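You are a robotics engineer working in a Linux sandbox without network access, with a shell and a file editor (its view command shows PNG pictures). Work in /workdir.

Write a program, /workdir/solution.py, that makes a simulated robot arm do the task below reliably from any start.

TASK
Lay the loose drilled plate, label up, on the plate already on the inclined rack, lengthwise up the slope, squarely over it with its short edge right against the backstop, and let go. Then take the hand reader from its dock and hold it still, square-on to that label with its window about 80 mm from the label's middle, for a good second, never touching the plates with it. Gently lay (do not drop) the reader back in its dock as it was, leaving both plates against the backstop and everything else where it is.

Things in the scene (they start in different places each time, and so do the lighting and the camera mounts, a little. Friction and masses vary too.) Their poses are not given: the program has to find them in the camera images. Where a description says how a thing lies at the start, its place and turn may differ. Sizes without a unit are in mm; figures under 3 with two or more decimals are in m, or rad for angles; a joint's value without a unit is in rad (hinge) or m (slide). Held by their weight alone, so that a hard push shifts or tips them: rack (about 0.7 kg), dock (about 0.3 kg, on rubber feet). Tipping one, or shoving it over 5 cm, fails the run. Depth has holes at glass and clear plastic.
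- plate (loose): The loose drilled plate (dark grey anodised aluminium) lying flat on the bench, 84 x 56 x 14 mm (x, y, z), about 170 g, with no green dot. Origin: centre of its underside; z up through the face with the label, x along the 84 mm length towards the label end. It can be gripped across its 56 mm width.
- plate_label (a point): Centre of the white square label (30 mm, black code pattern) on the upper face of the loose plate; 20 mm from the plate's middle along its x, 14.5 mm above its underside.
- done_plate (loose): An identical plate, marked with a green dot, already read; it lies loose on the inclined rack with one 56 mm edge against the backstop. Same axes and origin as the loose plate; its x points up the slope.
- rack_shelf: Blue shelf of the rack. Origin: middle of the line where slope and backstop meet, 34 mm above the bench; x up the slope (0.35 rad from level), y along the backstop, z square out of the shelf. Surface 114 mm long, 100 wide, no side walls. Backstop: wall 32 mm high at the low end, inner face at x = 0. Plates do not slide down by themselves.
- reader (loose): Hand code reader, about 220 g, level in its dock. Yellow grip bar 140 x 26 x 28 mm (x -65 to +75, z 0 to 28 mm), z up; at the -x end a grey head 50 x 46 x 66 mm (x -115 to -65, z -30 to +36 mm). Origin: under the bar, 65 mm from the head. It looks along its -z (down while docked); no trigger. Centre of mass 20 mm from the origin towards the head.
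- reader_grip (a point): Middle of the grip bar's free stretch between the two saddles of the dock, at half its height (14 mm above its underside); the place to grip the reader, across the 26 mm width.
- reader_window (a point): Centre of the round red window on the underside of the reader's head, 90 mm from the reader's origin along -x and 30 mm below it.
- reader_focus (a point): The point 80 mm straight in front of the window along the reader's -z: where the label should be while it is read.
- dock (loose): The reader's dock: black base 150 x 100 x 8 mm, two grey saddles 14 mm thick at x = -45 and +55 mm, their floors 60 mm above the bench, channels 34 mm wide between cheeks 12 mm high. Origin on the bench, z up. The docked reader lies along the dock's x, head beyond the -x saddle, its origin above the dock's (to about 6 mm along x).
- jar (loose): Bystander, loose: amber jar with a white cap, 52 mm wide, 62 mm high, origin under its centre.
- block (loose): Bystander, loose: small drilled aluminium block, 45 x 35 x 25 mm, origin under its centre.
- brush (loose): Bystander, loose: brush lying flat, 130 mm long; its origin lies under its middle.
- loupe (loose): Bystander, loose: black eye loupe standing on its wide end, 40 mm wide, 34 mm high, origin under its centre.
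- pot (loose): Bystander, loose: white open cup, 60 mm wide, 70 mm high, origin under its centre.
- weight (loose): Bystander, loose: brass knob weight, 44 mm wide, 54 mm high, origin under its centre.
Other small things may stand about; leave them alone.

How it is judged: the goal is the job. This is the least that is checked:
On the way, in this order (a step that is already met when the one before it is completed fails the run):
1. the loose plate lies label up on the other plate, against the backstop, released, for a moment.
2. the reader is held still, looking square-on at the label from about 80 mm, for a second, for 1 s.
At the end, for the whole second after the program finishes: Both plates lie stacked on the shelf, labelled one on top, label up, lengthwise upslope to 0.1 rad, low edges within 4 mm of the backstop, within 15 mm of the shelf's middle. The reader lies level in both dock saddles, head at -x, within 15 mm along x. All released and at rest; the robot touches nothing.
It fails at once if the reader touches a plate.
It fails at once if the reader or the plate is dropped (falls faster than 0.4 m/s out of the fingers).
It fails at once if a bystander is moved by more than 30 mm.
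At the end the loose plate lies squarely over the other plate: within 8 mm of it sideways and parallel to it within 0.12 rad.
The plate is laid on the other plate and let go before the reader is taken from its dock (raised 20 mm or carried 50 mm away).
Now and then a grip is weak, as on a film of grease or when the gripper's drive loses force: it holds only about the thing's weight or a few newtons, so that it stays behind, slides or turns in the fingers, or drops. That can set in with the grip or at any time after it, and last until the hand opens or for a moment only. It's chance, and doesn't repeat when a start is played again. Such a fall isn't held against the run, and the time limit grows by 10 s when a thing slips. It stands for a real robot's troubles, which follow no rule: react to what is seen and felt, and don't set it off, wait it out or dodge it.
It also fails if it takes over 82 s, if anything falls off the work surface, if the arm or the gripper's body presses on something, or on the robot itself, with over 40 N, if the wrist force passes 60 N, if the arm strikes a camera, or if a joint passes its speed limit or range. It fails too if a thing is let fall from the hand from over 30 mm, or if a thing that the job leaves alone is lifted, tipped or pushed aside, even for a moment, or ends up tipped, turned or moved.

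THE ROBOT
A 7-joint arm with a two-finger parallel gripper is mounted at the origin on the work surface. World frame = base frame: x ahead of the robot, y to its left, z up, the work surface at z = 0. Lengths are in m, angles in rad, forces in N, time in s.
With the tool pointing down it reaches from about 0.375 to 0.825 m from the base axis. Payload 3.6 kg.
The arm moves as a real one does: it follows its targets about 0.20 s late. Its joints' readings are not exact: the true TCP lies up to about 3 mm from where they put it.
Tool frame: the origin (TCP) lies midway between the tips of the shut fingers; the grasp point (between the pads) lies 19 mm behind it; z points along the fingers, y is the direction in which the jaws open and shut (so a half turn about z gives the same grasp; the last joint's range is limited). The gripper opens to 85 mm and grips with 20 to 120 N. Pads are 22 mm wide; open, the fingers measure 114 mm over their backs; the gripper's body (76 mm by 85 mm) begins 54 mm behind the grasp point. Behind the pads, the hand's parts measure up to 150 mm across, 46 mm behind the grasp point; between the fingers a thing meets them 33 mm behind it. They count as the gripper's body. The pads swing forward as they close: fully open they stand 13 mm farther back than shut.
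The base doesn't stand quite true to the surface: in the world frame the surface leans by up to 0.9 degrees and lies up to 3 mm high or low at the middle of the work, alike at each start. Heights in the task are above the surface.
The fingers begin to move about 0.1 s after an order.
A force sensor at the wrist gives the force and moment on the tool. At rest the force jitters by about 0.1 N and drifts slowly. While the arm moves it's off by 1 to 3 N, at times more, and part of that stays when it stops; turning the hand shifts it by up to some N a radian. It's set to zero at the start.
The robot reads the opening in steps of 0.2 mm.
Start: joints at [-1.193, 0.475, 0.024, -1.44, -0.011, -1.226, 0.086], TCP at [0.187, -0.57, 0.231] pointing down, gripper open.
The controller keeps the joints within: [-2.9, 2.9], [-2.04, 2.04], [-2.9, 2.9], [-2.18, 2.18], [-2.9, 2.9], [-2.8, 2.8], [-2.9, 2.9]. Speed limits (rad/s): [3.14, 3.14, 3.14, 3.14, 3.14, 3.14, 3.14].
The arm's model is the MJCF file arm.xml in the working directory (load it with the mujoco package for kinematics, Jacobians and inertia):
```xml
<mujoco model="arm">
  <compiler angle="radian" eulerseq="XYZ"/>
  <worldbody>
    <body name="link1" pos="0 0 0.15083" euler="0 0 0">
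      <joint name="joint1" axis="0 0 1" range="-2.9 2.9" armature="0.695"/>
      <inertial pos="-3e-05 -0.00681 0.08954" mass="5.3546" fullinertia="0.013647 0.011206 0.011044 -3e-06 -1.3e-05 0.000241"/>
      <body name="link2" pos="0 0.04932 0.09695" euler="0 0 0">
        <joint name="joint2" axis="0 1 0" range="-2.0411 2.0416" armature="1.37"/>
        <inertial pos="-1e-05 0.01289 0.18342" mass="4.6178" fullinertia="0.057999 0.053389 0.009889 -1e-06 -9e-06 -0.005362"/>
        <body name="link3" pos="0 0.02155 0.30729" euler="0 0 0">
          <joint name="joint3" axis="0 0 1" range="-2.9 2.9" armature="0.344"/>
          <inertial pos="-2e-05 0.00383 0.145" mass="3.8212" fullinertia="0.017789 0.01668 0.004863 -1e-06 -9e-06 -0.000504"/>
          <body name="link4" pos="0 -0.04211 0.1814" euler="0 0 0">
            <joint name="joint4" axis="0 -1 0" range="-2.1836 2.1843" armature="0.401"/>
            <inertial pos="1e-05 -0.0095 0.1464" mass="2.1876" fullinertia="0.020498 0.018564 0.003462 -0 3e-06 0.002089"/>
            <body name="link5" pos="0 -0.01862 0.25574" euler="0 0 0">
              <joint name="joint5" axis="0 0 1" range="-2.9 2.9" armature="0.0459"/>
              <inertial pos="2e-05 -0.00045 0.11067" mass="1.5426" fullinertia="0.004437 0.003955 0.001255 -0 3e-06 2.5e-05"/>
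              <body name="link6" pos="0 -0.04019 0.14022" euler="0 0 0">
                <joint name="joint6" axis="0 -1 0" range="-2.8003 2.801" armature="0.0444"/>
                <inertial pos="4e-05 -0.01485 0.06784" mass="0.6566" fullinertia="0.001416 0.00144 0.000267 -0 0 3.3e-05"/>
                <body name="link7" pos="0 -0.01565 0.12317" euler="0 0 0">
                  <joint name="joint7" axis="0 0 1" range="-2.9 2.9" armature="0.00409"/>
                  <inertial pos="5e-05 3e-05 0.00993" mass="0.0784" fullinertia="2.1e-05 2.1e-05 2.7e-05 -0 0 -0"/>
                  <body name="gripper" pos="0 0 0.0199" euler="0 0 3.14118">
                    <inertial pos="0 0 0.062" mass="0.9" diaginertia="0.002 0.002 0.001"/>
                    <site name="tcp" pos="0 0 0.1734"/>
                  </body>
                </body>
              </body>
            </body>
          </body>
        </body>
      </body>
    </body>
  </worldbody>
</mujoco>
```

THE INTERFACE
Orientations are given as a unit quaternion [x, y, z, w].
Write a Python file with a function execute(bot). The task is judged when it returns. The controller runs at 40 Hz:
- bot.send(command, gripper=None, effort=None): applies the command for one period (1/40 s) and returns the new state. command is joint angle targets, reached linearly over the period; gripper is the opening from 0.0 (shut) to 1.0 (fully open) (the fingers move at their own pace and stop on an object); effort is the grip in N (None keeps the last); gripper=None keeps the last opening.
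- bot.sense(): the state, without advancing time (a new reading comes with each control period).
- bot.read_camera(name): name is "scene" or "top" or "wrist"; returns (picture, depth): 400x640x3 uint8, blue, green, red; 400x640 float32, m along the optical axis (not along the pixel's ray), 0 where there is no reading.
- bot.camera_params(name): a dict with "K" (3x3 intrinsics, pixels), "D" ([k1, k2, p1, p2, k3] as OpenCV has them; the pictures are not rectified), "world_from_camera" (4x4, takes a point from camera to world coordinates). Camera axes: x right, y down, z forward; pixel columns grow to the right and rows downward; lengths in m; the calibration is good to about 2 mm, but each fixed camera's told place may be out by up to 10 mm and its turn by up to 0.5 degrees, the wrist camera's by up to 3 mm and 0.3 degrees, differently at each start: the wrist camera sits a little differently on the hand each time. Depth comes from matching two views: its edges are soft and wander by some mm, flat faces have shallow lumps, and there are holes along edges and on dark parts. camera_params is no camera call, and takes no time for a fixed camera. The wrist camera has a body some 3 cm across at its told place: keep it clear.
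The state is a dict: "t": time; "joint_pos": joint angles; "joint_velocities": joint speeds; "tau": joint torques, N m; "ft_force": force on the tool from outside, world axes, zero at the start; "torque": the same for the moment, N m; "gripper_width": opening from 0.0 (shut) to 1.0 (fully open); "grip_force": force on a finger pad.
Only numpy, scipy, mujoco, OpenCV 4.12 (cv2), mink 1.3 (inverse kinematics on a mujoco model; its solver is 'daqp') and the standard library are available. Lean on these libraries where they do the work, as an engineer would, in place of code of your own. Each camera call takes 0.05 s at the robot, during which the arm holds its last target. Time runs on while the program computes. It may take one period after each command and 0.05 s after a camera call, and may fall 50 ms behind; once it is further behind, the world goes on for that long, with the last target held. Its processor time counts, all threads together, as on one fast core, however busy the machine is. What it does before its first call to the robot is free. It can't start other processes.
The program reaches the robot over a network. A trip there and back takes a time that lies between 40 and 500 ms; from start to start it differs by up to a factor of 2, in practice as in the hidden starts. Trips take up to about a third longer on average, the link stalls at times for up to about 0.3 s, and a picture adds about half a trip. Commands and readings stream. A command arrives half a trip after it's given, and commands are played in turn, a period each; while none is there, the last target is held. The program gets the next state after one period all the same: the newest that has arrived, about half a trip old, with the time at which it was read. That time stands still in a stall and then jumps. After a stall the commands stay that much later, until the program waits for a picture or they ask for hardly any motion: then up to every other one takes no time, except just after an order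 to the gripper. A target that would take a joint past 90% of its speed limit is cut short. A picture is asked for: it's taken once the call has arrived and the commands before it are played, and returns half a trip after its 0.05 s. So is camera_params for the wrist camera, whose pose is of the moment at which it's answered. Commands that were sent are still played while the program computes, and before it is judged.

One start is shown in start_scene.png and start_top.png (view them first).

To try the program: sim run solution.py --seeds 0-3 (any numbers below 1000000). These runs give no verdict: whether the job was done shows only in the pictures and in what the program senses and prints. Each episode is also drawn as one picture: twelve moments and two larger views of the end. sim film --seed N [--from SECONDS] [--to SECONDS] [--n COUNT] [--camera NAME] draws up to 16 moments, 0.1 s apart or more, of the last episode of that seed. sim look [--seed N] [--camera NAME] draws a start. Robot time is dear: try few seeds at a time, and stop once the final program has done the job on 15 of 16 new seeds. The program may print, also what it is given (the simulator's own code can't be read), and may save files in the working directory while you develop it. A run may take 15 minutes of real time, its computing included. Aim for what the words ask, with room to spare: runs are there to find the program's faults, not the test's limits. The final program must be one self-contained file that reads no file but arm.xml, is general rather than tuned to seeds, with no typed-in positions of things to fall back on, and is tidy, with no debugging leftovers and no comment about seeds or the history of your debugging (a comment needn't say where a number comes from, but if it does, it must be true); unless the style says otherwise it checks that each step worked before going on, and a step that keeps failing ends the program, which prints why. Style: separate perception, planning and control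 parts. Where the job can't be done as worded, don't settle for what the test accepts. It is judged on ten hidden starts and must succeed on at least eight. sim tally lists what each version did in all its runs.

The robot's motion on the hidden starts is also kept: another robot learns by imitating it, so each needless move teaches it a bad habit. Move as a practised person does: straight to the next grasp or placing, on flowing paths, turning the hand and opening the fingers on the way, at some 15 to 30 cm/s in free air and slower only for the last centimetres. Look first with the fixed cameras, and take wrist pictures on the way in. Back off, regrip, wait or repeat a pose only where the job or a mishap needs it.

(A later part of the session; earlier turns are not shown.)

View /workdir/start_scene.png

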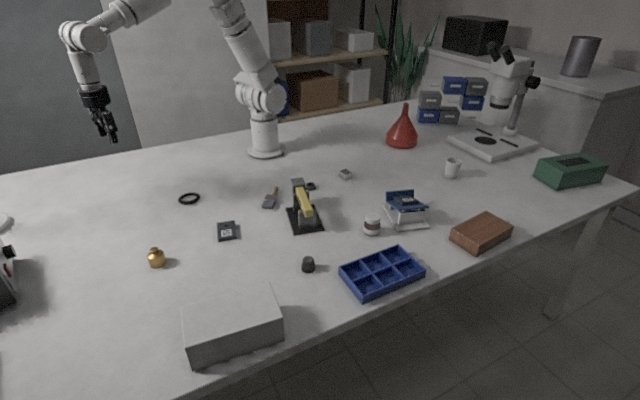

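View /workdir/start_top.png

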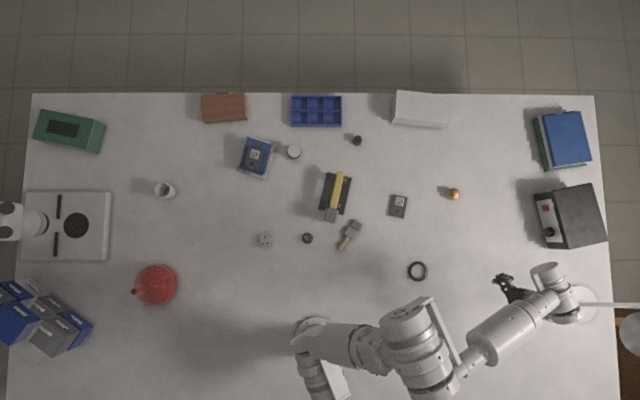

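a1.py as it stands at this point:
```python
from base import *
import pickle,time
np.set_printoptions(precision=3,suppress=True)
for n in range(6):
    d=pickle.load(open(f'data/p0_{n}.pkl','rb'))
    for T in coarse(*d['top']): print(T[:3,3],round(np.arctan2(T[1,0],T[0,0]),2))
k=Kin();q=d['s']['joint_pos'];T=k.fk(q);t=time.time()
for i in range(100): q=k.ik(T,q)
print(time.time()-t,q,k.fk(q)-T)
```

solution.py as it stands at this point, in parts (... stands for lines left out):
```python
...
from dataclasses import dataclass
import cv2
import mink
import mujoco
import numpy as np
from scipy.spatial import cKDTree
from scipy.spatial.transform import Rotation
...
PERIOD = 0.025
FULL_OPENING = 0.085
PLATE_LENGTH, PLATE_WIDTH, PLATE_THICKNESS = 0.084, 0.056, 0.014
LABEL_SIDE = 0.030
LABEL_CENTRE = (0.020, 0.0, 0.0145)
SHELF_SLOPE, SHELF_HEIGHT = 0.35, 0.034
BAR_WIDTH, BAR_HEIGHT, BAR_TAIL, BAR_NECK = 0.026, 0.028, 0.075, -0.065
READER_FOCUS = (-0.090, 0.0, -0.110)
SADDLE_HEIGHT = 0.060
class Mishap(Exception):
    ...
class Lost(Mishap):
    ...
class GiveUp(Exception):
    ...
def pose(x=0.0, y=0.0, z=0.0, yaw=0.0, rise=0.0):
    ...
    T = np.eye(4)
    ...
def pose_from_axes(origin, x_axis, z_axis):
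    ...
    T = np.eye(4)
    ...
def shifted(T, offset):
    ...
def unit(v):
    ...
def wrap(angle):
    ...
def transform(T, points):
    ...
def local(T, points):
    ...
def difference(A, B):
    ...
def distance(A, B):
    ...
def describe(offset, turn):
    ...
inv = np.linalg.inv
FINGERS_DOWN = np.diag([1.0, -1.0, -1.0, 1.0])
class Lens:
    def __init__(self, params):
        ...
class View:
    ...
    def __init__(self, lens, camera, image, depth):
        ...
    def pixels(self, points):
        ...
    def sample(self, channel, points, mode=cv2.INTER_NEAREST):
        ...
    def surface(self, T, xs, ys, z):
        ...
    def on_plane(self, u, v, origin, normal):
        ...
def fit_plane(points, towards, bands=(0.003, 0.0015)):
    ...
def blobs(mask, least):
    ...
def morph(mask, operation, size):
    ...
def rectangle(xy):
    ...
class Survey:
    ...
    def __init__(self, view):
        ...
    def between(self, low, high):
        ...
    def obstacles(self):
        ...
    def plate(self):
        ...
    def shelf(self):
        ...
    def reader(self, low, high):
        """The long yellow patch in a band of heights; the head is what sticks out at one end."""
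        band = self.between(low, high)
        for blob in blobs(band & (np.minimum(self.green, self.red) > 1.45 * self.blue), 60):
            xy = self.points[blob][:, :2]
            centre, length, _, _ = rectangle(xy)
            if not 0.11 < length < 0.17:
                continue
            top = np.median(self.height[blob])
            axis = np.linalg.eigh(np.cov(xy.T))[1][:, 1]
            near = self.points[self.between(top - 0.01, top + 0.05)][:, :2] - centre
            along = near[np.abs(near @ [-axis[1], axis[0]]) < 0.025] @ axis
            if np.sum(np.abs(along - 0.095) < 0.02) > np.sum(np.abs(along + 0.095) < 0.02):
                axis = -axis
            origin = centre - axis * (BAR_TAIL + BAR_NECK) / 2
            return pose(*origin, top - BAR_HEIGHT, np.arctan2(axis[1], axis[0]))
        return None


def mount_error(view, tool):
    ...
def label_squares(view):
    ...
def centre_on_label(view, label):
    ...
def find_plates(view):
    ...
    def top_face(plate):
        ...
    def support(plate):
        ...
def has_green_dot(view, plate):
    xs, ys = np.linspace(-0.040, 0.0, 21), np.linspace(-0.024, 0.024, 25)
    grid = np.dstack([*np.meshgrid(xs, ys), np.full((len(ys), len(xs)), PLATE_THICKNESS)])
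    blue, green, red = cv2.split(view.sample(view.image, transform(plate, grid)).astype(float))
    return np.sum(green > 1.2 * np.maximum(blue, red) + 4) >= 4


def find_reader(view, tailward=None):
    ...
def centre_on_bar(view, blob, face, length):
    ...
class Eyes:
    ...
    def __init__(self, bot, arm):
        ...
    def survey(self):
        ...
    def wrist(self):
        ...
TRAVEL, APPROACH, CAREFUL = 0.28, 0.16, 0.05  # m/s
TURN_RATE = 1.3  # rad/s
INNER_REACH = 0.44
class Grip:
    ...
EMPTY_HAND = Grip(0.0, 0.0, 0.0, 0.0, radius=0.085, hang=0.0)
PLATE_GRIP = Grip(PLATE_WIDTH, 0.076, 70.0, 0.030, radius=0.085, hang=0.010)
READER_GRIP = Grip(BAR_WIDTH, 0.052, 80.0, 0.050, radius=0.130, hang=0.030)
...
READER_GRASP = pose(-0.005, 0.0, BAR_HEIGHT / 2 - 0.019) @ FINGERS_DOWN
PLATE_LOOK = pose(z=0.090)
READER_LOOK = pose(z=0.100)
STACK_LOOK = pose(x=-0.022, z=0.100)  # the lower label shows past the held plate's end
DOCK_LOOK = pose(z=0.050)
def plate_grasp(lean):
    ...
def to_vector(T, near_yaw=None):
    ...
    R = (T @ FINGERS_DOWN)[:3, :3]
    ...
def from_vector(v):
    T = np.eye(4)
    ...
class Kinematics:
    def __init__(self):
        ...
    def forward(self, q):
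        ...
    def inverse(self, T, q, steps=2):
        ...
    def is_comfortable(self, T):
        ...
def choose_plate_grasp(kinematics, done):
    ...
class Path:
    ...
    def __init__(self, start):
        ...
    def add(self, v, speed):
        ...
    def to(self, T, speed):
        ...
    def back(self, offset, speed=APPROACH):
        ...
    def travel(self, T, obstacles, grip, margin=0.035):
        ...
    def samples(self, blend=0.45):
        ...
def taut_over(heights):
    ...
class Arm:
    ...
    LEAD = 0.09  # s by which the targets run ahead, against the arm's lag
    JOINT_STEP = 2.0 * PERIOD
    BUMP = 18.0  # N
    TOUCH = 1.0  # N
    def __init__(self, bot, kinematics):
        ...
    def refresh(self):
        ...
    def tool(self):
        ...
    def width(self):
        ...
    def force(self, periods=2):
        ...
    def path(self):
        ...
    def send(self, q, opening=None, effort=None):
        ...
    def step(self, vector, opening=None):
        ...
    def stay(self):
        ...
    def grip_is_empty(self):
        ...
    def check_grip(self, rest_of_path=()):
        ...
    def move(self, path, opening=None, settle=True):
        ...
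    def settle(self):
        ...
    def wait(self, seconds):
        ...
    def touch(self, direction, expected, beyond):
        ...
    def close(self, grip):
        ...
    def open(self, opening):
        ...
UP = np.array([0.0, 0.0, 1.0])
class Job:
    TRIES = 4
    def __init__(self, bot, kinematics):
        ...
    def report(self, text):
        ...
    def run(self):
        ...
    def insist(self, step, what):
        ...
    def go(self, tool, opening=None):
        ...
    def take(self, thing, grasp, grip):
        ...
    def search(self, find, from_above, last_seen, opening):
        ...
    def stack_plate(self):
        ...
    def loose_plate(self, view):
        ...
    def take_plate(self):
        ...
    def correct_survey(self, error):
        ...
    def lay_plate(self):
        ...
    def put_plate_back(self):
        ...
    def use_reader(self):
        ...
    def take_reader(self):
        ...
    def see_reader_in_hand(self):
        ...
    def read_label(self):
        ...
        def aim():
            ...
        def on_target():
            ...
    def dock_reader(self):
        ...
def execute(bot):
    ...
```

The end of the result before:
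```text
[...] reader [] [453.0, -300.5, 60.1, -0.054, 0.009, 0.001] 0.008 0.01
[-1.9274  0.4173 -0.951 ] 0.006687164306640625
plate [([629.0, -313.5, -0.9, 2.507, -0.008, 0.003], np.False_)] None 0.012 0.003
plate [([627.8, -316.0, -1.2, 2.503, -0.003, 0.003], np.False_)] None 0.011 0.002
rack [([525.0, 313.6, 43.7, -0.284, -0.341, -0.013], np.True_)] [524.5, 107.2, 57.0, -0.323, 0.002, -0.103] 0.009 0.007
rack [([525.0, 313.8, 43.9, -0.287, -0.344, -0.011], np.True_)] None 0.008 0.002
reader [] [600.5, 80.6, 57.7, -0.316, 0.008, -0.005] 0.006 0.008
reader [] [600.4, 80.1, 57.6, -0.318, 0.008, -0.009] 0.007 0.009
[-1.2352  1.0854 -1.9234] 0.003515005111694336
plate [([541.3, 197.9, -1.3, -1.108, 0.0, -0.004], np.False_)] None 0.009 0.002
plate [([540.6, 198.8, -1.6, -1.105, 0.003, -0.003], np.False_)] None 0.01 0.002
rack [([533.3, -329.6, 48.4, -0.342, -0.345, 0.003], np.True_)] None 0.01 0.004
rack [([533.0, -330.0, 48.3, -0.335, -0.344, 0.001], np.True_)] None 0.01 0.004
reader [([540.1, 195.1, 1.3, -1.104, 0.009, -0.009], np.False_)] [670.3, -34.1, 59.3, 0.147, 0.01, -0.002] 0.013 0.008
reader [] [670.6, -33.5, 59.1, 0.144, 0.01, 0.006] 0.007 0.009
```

```bash
cd /workdir; cat > t2.py <<'E'
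from solution import *
import pickle,time,glob
np.set_printoptions(precision=2,suppress=True,linewidth=160)
k=Kinematics()
for n in range(6):
    d=pickle.load(open(f'data/p0_{n}.pkl','rb'));im,dp,p=d['top'];s=Survey(View(Lens(p),p['world_from_camera'],im,dp))
    band=s.between(.065,.11);r=np.minimum(s.green,s.red)/s.blue
    for t in (1.3,1.45):
      print(t,[(b.sum(),np.array(rectangle(s.points[b][:,:2])[1:3])*1e3,np.median(r[b])) for b in blobs(band&(r>t),30)])
for f in glob.glob('data/p1_*'):
    d=pickle.load(open(f,'rb'));L=Lens(d['pics'][0][3])
    for name,im,dp,p,s in d['pics'][1:]:
        v=View(L,p['world_from_camera'],im,dp)
        for T in find_plates(v):
            xs, ys = np.linspace(-0.040, 0.0, 21), np.linspace(-0.024, 0.024, 25)
            grid = np.dstack([*np.meshgrid(xs, ys), np.full((len(ys), len(xs)), PLATE_THICKNESS)])
            c=v.sample(cv2.blur(v.image,(3,3)), transform(T, grid)).astype(float).reshape(-1,3)
            e=c[:,1]-(c[:,0]+c[:,2])/2;i=np.argsort(-e)[:5];print(name,e[i],c[i[0]],np.median(c,0),grid.reshape(-1,3)[i[0]]*1e3)
        if name=='reader':
            h=cv2.cvtColor(im,cv2.COLOR_BGR2HSV);print('hsv',h[200,315])
L=pickle.load(open('data/p1_198.pkl','rb'))['log']
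for i in list(range(204,232,2))+list(range(508,530,2)):
    q,s=L[i];print(i,round(s['t'],2),(s['joint_pos']-q)*1e3,s['joint_velocities'],q[2]*1e3)
E
python t2.py
```

```text
1.3 [(np.int64(254), array([138.01,  39.01]), np.float32(1.5427608))]
1.45 [(np.int64(205), array([122.68,  25.69]), np.float32(1.5646048))]
1.3 [(np.int64(219), array([132.9 ,  29.82]), np.float32(1.440103))]
1.45 [(np.int64(54), array([121.54,  10.03]), np.float32(1.5915794)), (np.int64(40), array([103.02,   7.48]), np.float32(1.4642022))]
1.3 [(np.int64(235), array([139.01,  40.46]), np.float32(1.5258591))]
1.45 [(np.int64(176), array([130.26,  27.85]), np.float32(1.5798342))]
1.3 [(np.int64(240), array([133.82,  37.68]), np.float32(1.4846549))]
1.45 [(np.int64(138), array([119.57,  23.82]), np.float32(1.5560145))]
1.3 [(np.int64(222), array([140. ,  37.3]), np.float32(1.4998343))]
1.45 [(np.int64(136), array([118.  ,  22.79]), np.float32(1.5522388))]
1.3 [(np.int64(254), array([136.79,  39.8 ]), np.float32(1.5332804))]
1.45 [(np.int64(205), array([132.66,  35.4 ]), np.float32(1.5765381))]
plate [0.5 0.5 0.5 0.5 0. ] [44. 45. 45.] [57. 54. 53.] [-22.   2.  14.]
plate [0.5 0.5 0.5 0.5 0.5] [42. 43. 43.] [58. 55. 54.] [-26.   2.  14.]
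rack [15.5 14.5 13.5 13.  12.5] [71. 85. 68.] [89. 86. 85.] [-32.   0.  14.]
rack [18.  17.  16.5 16.  15.5] [77. 93. 73.] [93. 90. 89.] [-32.   0.  14.]
hsv [23 56 41]
hsv [26 42 43]
plate [1.  1.  0.5 0.5 0.5] [38. 38. 36.] [56. 53. 51.] [-30. -20.  14.]
plate [1.  1.  0.5 0.5 0.5] [41. 42. 41.] [60. 57. 55.] [-26.   2.  14.]
rack [24.5 24.5 22.  22.  21.5] [65. 87. 60.] [71. 68. 65.] [-32.   0.  14.]
rack [30. 29. 27. 26. 26.] [70. 97. 64.] [75. 72. 69.] [-32.   0.  14.]
hsv [ 23 121 143]
hsv [ 23 133 123]
plate [0.5 0.5 0.5 0.5 0.5] [59. 58. 56.] [63. 59. 57.] [-40. -24.  14.]
plate [0.5 0.5 0.5 0.5 0.5] [61. 60. 58.] [64. 61. 58.] [-40. -24.  14.]
rack [29. 27. 25. 23. 23.] [53. 78. 45.] [61. 57. 54.] [-34.   0.  14.]
rack [32.5 32.5 28.  27.5 27.5] [57. 85. 48.] [65. 62. 59.] [-34.   0.  14.]
reader [0.5 0.5 0.5 0.5 0.5] [64. 64. 63.] [64. 61. 59.] [-40. -20.  14.]
hsv [ 26 123 170]
hsv [ 25 128 179]
204 6.15 [ -3.93 -32.67   5.92  24.3   -3.27 -57.73   2.84] [ 0.02  0.22 -0.03 -0.15  0.02  0.36 -0.01] 6.3465038526188975
206 6.2 [ -3.02 -22.35   4.5   17.43  -2.42 -41.28   2.16] [ 0.01  0.19 -0.03 -0.12  0.01  0.29 -0.01] 6.3465038526188975
208 6.22 [ -2.66 -17.96   3.86  14.54  -2.03 -34.19   1.85] [ 0.01  0.17 -0.02 -0.11  0.01  0.27 -0.01] 6.3465038526188975
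210 6.3 [ -2.04  -8.53   2.2    8.01  -1.11 -18.23   1.04] [ 0.    0.09 -0.02 -0.07  0.01  0.16 -0.01] 6.3465038526188975
212 6.35 [ -2.    -5.04   1.39   5.39  -0.71 -11.71   0.66] [-0.    0.05 -0.01 -0.04  0.01  0.1  -0.01] 6.3465038526188975
214 6.38 [-2.07 -3.9   1.08  4.45 -0.58 -9.36  0.53] [-0.    0.04 -0.01 -0.03  0.01  0.09 -0.01] 6.3465038526188975
216 6.44 [-2.48 -2.05  0.53  2.76 -0.32 -5.14  0.27] [-0.01  0.02 -0.01 -0.02  0.01  0.04 -0.  ] 6.3465038526188975
218 6.49 [-2.89 -1.37  0.29  1.96 -0.21 -3.3   0.16] [-0.01  0.01 -0.   -0.01  0.    0.03 -0.  ] 6.3465038526188975
220 6.55 [-3.45 -0.93  0.13  1.35 -0.12 -2.    0.09] [-0.01  0.01 -0.   -0.01  0.    0.02 -0.  ] 6.3465038526188975
222 6.6 [-3.94 -0.71  0.06  0.98 -0.08 -1.32  0.05] [-0.01  0.   -0.   -0.01 -0.    0.01 -0.  ] 6.3465038526188975
224 6.63 [-4.26 -0.61  0.03  0.81 -0.06 -1.01  0.04] [-0.01  0.01 -0.   -0.01  0.    0.01  0.  ] 6.3465038526188975
226 7.07 [-0.44 -0.    0.06 -0.08 -0.26  0.14  0.2 ] [ 0.  0. -0.  0.  0.  0.  0.] 6.044606985181175
228 7.11 [-0.62  2.62  0.55 -1.83 -0.66  4.49  0.54] [ 0.  0. -0. -0.  0.  0. -0.] 5.548227251124112
230 7.17 [-0.68 10.93  0.84 -7.11 -0.95 18.07  0.78] [ 0.  0. -0.  0. -0.  0.  0.] 5.260709129502786
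508 14.8 [ -2.2   -4.28   9.75 -10.6   -7.82   8.66   6.44] [ 0.05  0.04 -0.09  0.09  0.06 -0.07 -0.06] 66.39977172138003
510 14.84 [-0.78 -2.88  6.64 -7.34 -5.56  6.15  4.47] [ 0.03  0.03 -0.07  0.06  0.05 -0.05 -0.04] 66.39977172138003
512 14.9 [ 0.09 -1.69  3.77 -4.4  -3.42  3.87  2.66] [ 0.01  0.01 -0.04  0.04  0.03 -0.03 -0.03] 66.39977172138003
514 14.94 [ 0.23 -1.18  2.49 -3.08 -2.42  2.8   1.84] [-0.    0.01 -0.03  0.03  0.02 -0.02 -0.02] 66.39977172138003
516 15.0 [-0.01 -0.75  1.4  -1.9  -1.49  1.84  1.11] [-0.01  0.01 -0.01  0.02  0.01 -0.01 -0.01] 66.39977172138003
518 15.03 [-0.31 -0.59  1.02 -1.46 -1.14  1.46  0.83] [-0.01  0.01 -0.01  0.01  0.01 -0.01 -0.01] 66.39977172138003
520 15.1 [-1.16 -0.38  0.54 -0.88 -0.68  0.94  0.48] [-0.01  0.   -0.    0.01  0.   -0.01 -0.  ] 66.39977172138003
522 15.52 [-5.07 -0.65  3.16 -0.88 -2.49 -0.16  1.73] [ 0.02 -0.    0.   -0.   -0.    0.   -0.  ] 62.81909951264561
524 15.57 [-7.98 -2.36  9.86 -1.47 -6.86 -1.53  4.76] [ 0.02 -0.    0.   -0.   -0.   -0.   -0.  ] 56.11369835586096
526 15.6 [-10.99  -5.29  16.11   0.2  -10.85  -6.31   7.46] [ 0.01  0.    0.    0.   -0.    0.   -0.02] 49.86632265717602
528 15.65 [-13.64  -9.69  21.96   4.35 -14.51 -15.02   9.91] [ 0.01  0.   -0.   -0.    0.01  0.    0.  ] 44.01515818107059
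/workdir/t2.py:7: RuntimeWarning: divide by zero encountered in divide
  band=s.between(.065,.11);r=np.minimum(s.green,s.red)/s.blue
/workdir/t2.py:7: RuntimeWarning: invalid value encountered in divide
  band=s.between(.065,.11);r=np.minimum(s.green,s.red)/s.blue
```

```bash
cd /workdir; cat > plot.py <<'E'
import cv2,numpy as np
COL=[(0,0,255),(0,150,0),(255,0,0),(0,150,200),(200,0,200),(150,150,0),(0,0,0)]
def plot(t,Y,lim,title='',W=1800,H=240):
    im=np.full((H,W,3),255,np.uint8);t=np.array(t);Y=np.array(Y).reshape(len(t),-1)
    X=lambda t:((t-t0)/(t1-t0)*(W-1));t0,t1=t.min(),t.max()
    for s in range(int(t0)+1,int(t1)+1):
        cv2.line(im,(int(X(s)),0),(int(X(s)),H),(225,225,225));cv2.putText(im,str(s),(int(X(s)),H-3),0,.4,(0,0,0))
    y=lambda v:(lim[1]-np.clip(v,*lim))/(lim[1]-lim[0])*(H-1)
    cv2.line(im,(0,int(y(0))),(W,int(y(0))),(180,180,180))
    for j in range(Y.shape[1]): cv2.polylines(im,[np.c_[X(t),y(Y[:,j])].astype(np.int32)],False,COL[j],1,cv2.LINE_AA)
    cv2.putText(im,f'{title} {lim}',(5,15),0,.5,(0,0,0));im[-1]=0
    return im
E
cat > t3.py <<'E'
from plot import *
import pickle,glob
o=[]
for f in sorted(glob.glob('data/p1_*'))+glob.glob('data/p2_*')[:3]:
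    L=pickle.load(open(f,'rb'))['log']
    o.append(plot([s['t'] for q,s in L],[(s['joint_pos']-q)*1e3 for q,s in L],(-10,10),f))
cv2.imwrite('m.png',np.vstack(o))
E
python t3.py
```

View /workdir/m.png

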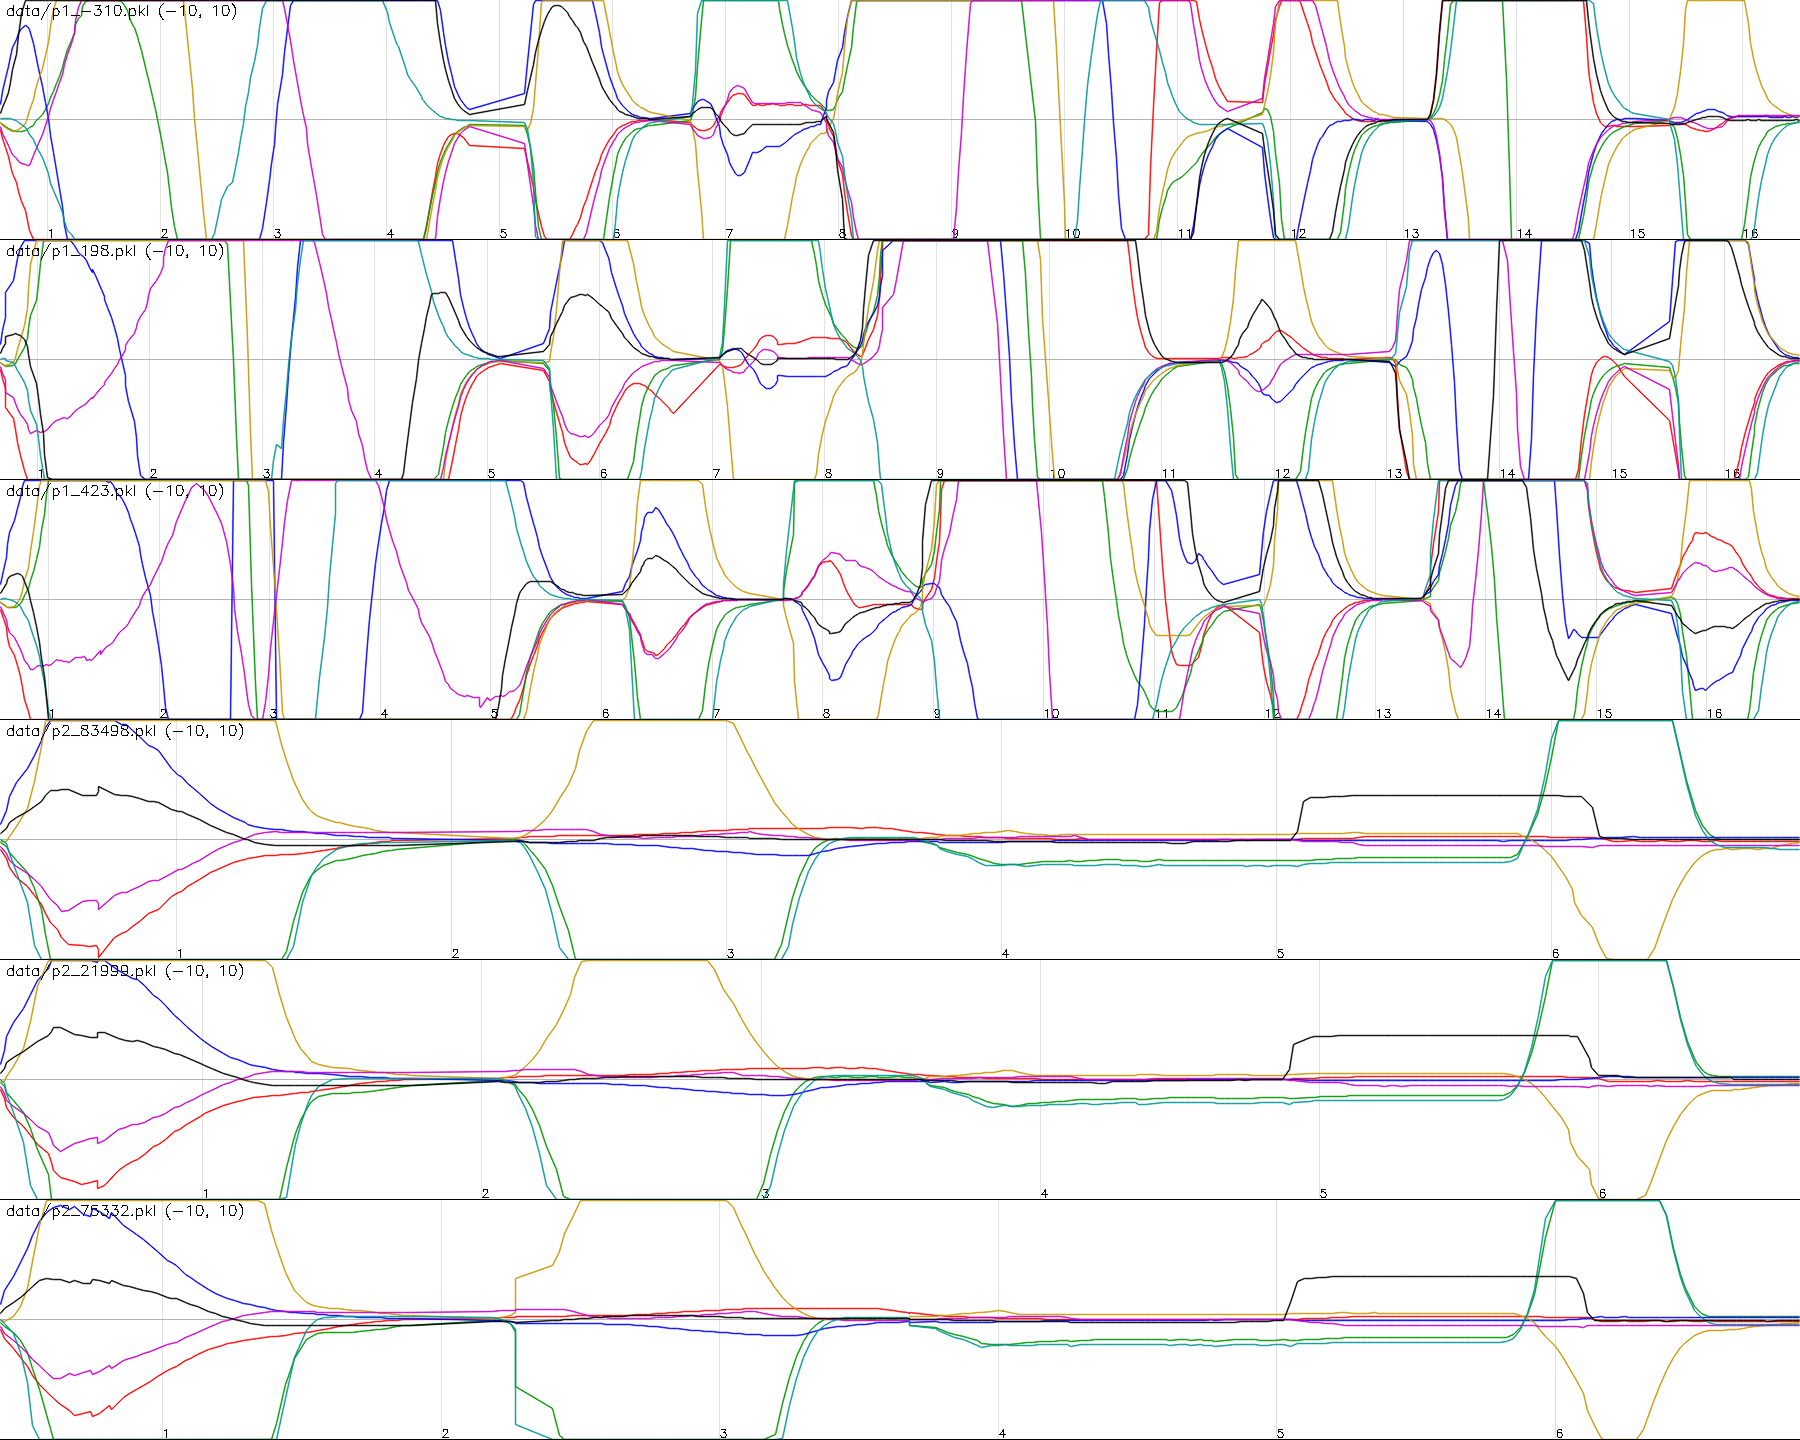

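```bash
cd /workdir; python - <<'E'
s=open('solution.py').read()
s=s.replace("> 1.45 * self.blue","> 1.3 * self.blue")
s=s.replace("np.sum(green > 1.2 * np.maximum(blue, red) + 4) >= 4","np.sum(green > np.maximum(blue, red) + 8) >= 4")
open('solution.py','w').write(s)
E
cat > wrap.txt <<'E'

import pickle,os,traceback
_execute=execute
class _Bot:
    def __init__(s,b): s.b=b;s.log=[];s.pics=[];s.params={};s.g=1.
    def sense(s): return s.b.sense()
    def camera_params(s,n): s.params[n]=s.b.camera_params(n);return s.params[n]
    def send(s,q,g=None,e=None):
        if g is not None: s.g=g
        g,e=INJECT(s,g,e)
        r=s.b.send(q,g,e);s.log.append((np.array(q),s.g,r));return r
    def read_camera(s,n):
        r=s.b.read_camera(n);s.pics.append((n,r[0],r[1],s.b.sense()));return r
def INJECT(s,g,e): return g,e
#INJECT
def execute(bot):
    b=_Bot(bot)
    try: _execute(b)
    except Exception: print(traceback.format_exc())
    tag='%05d'%int(abs(b.params['top']['world_from_camera'][0,3])*1e7%1e5)
    print('tag',tag)
    pickle.dump(dict(log=b.log,pics=b.pics,params=b.params),open(f'/workdir/data/r_{tag}.pkl','wb'))
E
cat > go.sh <<'E'
cat solution.py wrap.txt > dev.py; sim run dev.py --seeds $1 | grep -v drawn
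E
bash go.sh 0-2
```

```text
seed 0: ran (26.75 s)
  peaks (forces smoothed over 0.04 s; joint_speed as a share of its limit): {'wrist_N': 15.91, 'joint_speed': 0.36}
  printed:
      7.3 s  trying to stack the plate: the hand met something on its way
     10.8 s  plate in hand, off by [-0.6  0.  -0.6] mm, [-0.001 -0.     0.002] rad
     14.0 s  touches 0.002522767696557424 0.0015557167288908816
     14.3 s  plate laid, off the lower one by [-0.4 -0.5  0.3] mm, [-0.001  0.008 -0.001] rad
     16.7 s  trying to read the label and dock the reader: the reader is not in view
     19.5 s  trying to read the label and dock the reader: the reader is not in view
     22.4 s  trying to read the label and dock the reader: the reader is not in view
     25.4 s  trying to read the label and dock the reader: the reader is not in view
    stopped: could not read the label and dock the reader in 4 tries
    tag 60377
seed 1: stopped at 28.92 s: the force at the wrist passed 60 N (28.92 s, 0.06 s of it while the program computed)
  peaks (forces smoothed over 0.04 s; joint_speed as a share of its limit): {'wrist_N': 64.24, 'joint_speed': 0.5}
  printed:
      8.6 s  trying to stack the plate: it slipped out of the fingers
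     15.8 s  plate in hand, off by [ 0.3 -0.  -0.3] mm, [-0.002 -0.     0.002] rad
     19.1 s  touches 0.0027498685530221575 0.0013982364512398662
     19.3 s  plate laid, off the lower one by [-0.4 -0.6  0.6] mm, [ 0.002  0.004 -0.002] rad
     21.5 s  trying to read the label and dock the reader: the reader is not in view
     24.1 s  trying to read the label and dock the reader: the reader is not in view
     26.7 s  trying to read the label and dock the reader: the reader is not in view
seed 2: stopped at 18.97 s: the force at the wrist passed 60 N (18.97 s)
  peaks (forces smoothed over 0.04 s; joint_speed as a share of its limit): {'wrist_N': 60.64, 'joint_speed': 0.55}
  printed:
     11.2 s  plate in hand, off by [-1.  -0.3 -0.1] mm, [-0.002  0.004 -0.002] rad
     14.1 s  touches 0.002543944577175889 0.0014164576880107095
     14.3 s  plate laid, off the lower one by [-0.3  0.7  0.6] mm, [-0.006  0.006 -0.   ] rad
     16.8 s  trying to read the label and dock the reader: the reader is not in view
3 run
```

```bash
cd /workdir; ls -t pics data | head -30; cat > v.py <<'E'
from solution import *
from plot import *
import pickle,sys
k=Kinematics()
d=pickle.load(open(f'data/r_{sys.argv[1]}.pkl','rb'));L=d['log']
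if len(sys.argv)>2: L=[l for l in L if float(sys.argv[2])<l[2]['t']<float(sys.argv[3])]
t=[s['t'] for q,g,s in L];P=np.array([k.forward(s['joint_pos'])[:3,3] for q,g,s in L])
J=np.array([s['joint_velocities'] for q,g,s in L])
sp=np.r_[0,0,np.linalg.norm(P[4:]-P[:-4],axis=1)/np.maximum(np.array(t[4:])-t[:-4],.01),0,0]
cv2.imwrite('g.png',np.vstack([plot(t,np.c_[P[:,2],sp],(-.02,.35),'z,speed'),plot(t,J,(-2,2),'qd'),plot(t,[s['ft_force'] for q,g,s in L],(-10,20),'F'),plot(t,[(s['gripper_width']*85,g*85,s['grip_force']) for q,g,s in L],(-5,120),'w,cmd,gf')]))
ims=[]
for n,im,dp,s in d['pics']:
    im=im.copy();im[dp==0]=(im[dp==0]*.6+np.array([0,0,100])).astype(np.uint8);cv2.putText(im,'%.1f'%s['t'],(5,25),0,.8,(0,255,255),2);ims.append(cv2.resize(im,(480,300)))
ims+=[ims[0]*0]*(-len(ims)%4)
cv2.imwrite('m.png',np.vstack([np.hstack(ims[i:i+4]) for i in range(0,len(ims),4)]))
E
python v.py 60377
```

View /workdir/m.png

View /workdir/g.png

```text
pics:
film_16_2.png
film_16_1.png
film_16_0.png
film_13_5.png
film_13_4.png
film_13_1.png
film_13_0.png
film_9_2.png
film_9_1.png
film_9_0.png
look_7.png
look_6.png
look_5.png
look_4.png
look_3.png
look_2.png
look_1.png

data:
r_60377.pkl
p2_25432.pkl
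p2_83498.pkl
p2_21999.pkl
p2_75332.pkl
p1_423.pkl
p1_198.pkl
p1_-310.pkl
p0_5.pkl
p0_4.pkl
```

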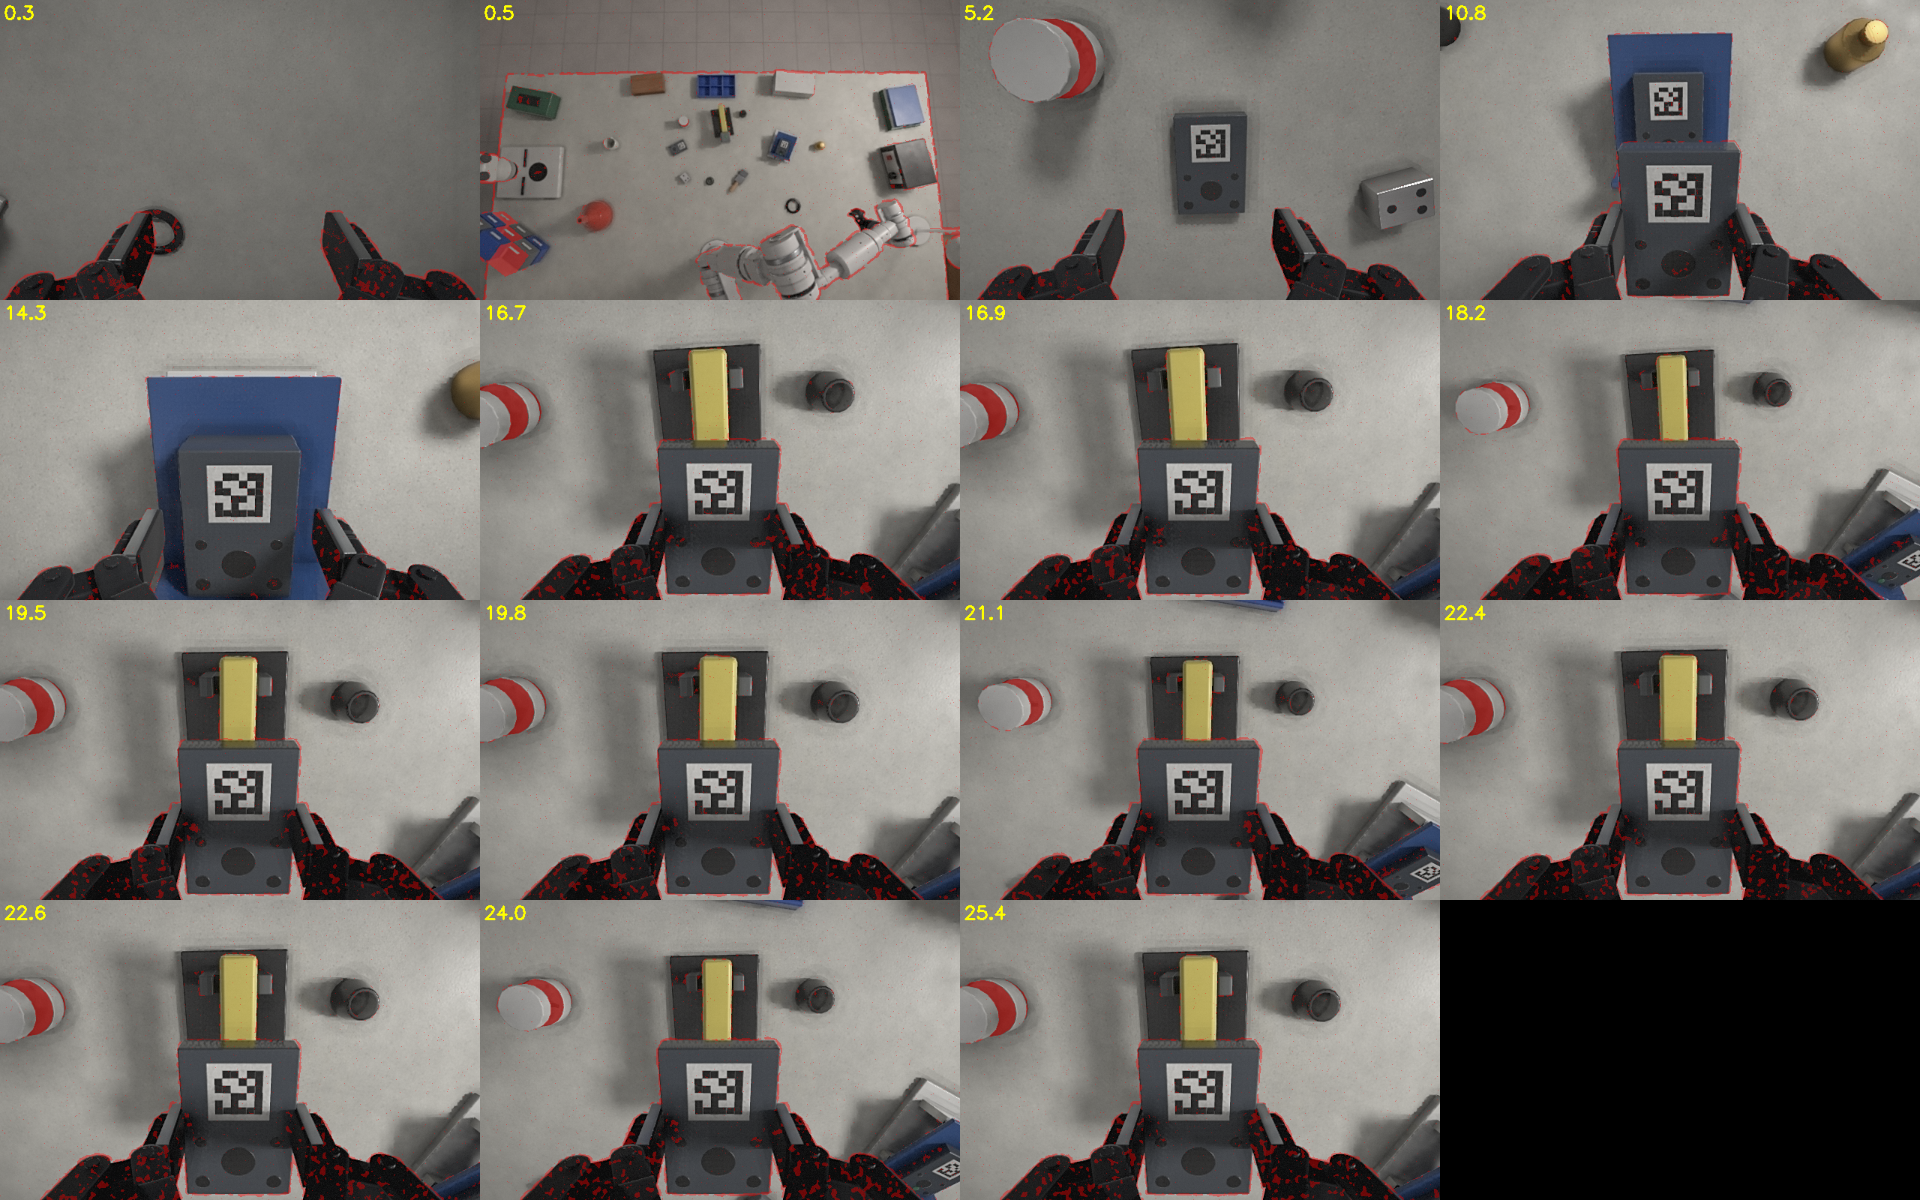

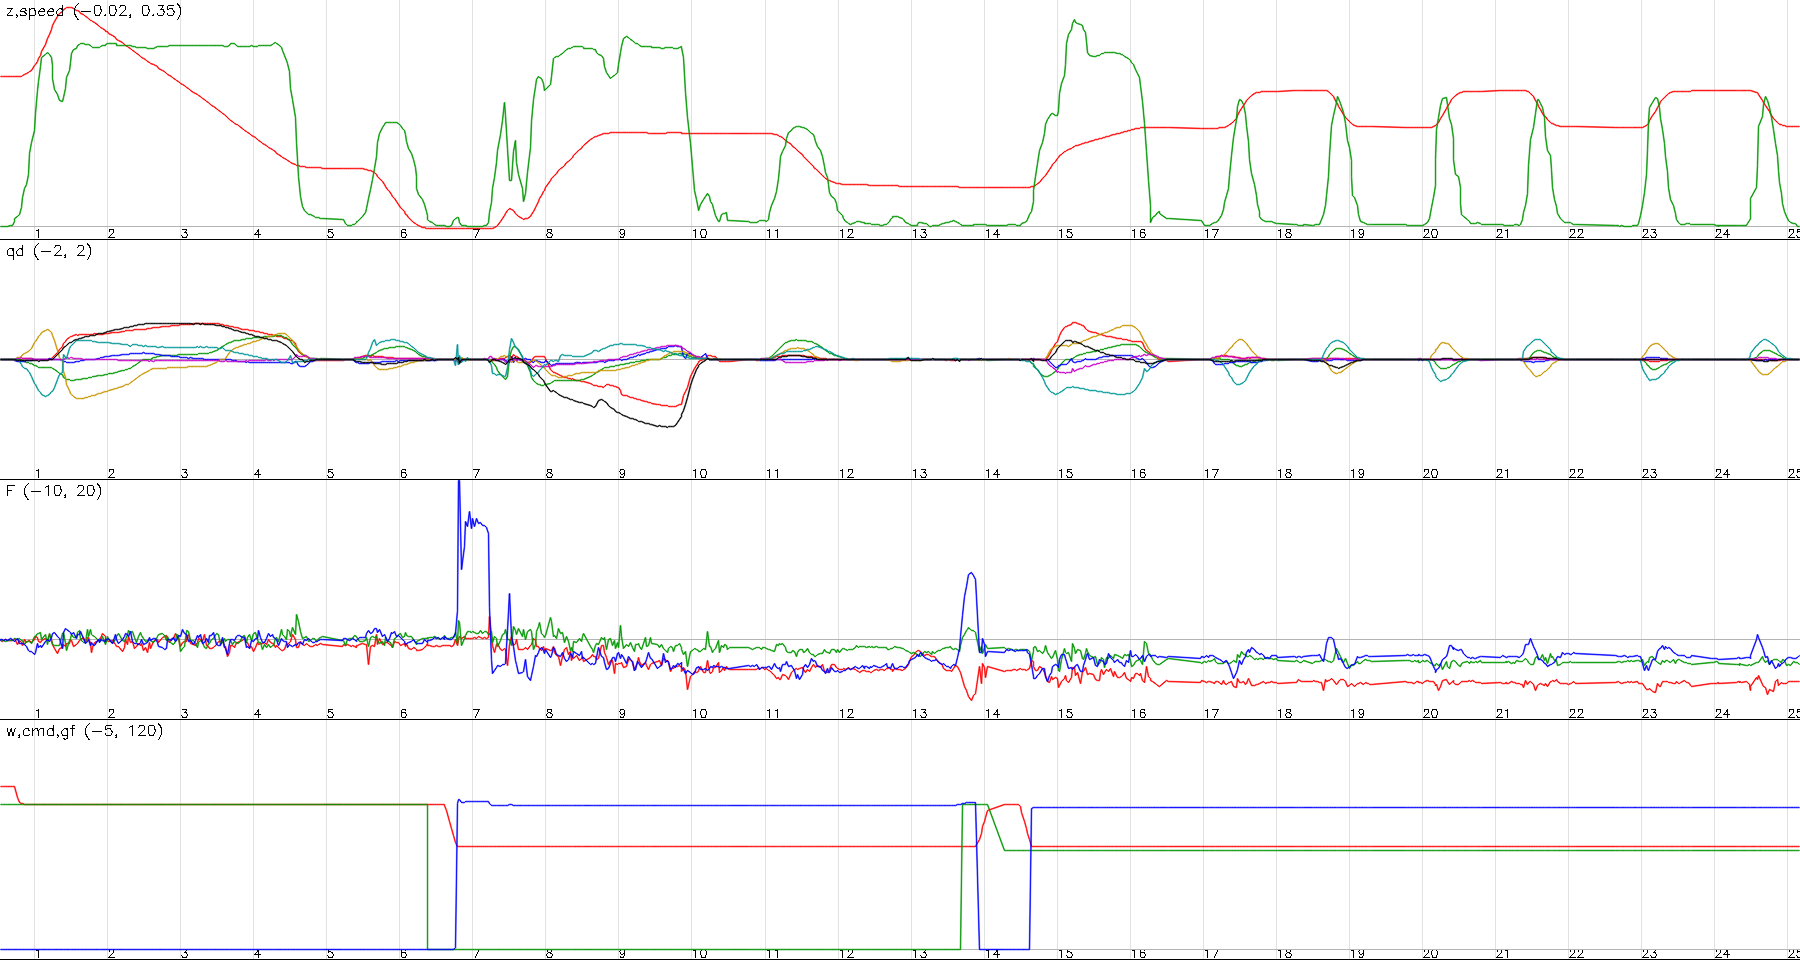

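```bash
cd /workdir; sim film --seed 1 --from 7.2 --to 9.0 --n 12 --camera wrist
```

```text
picture: /workdir/pics/part_0_1.png
```

View /workdir/pics/part_0_1.png

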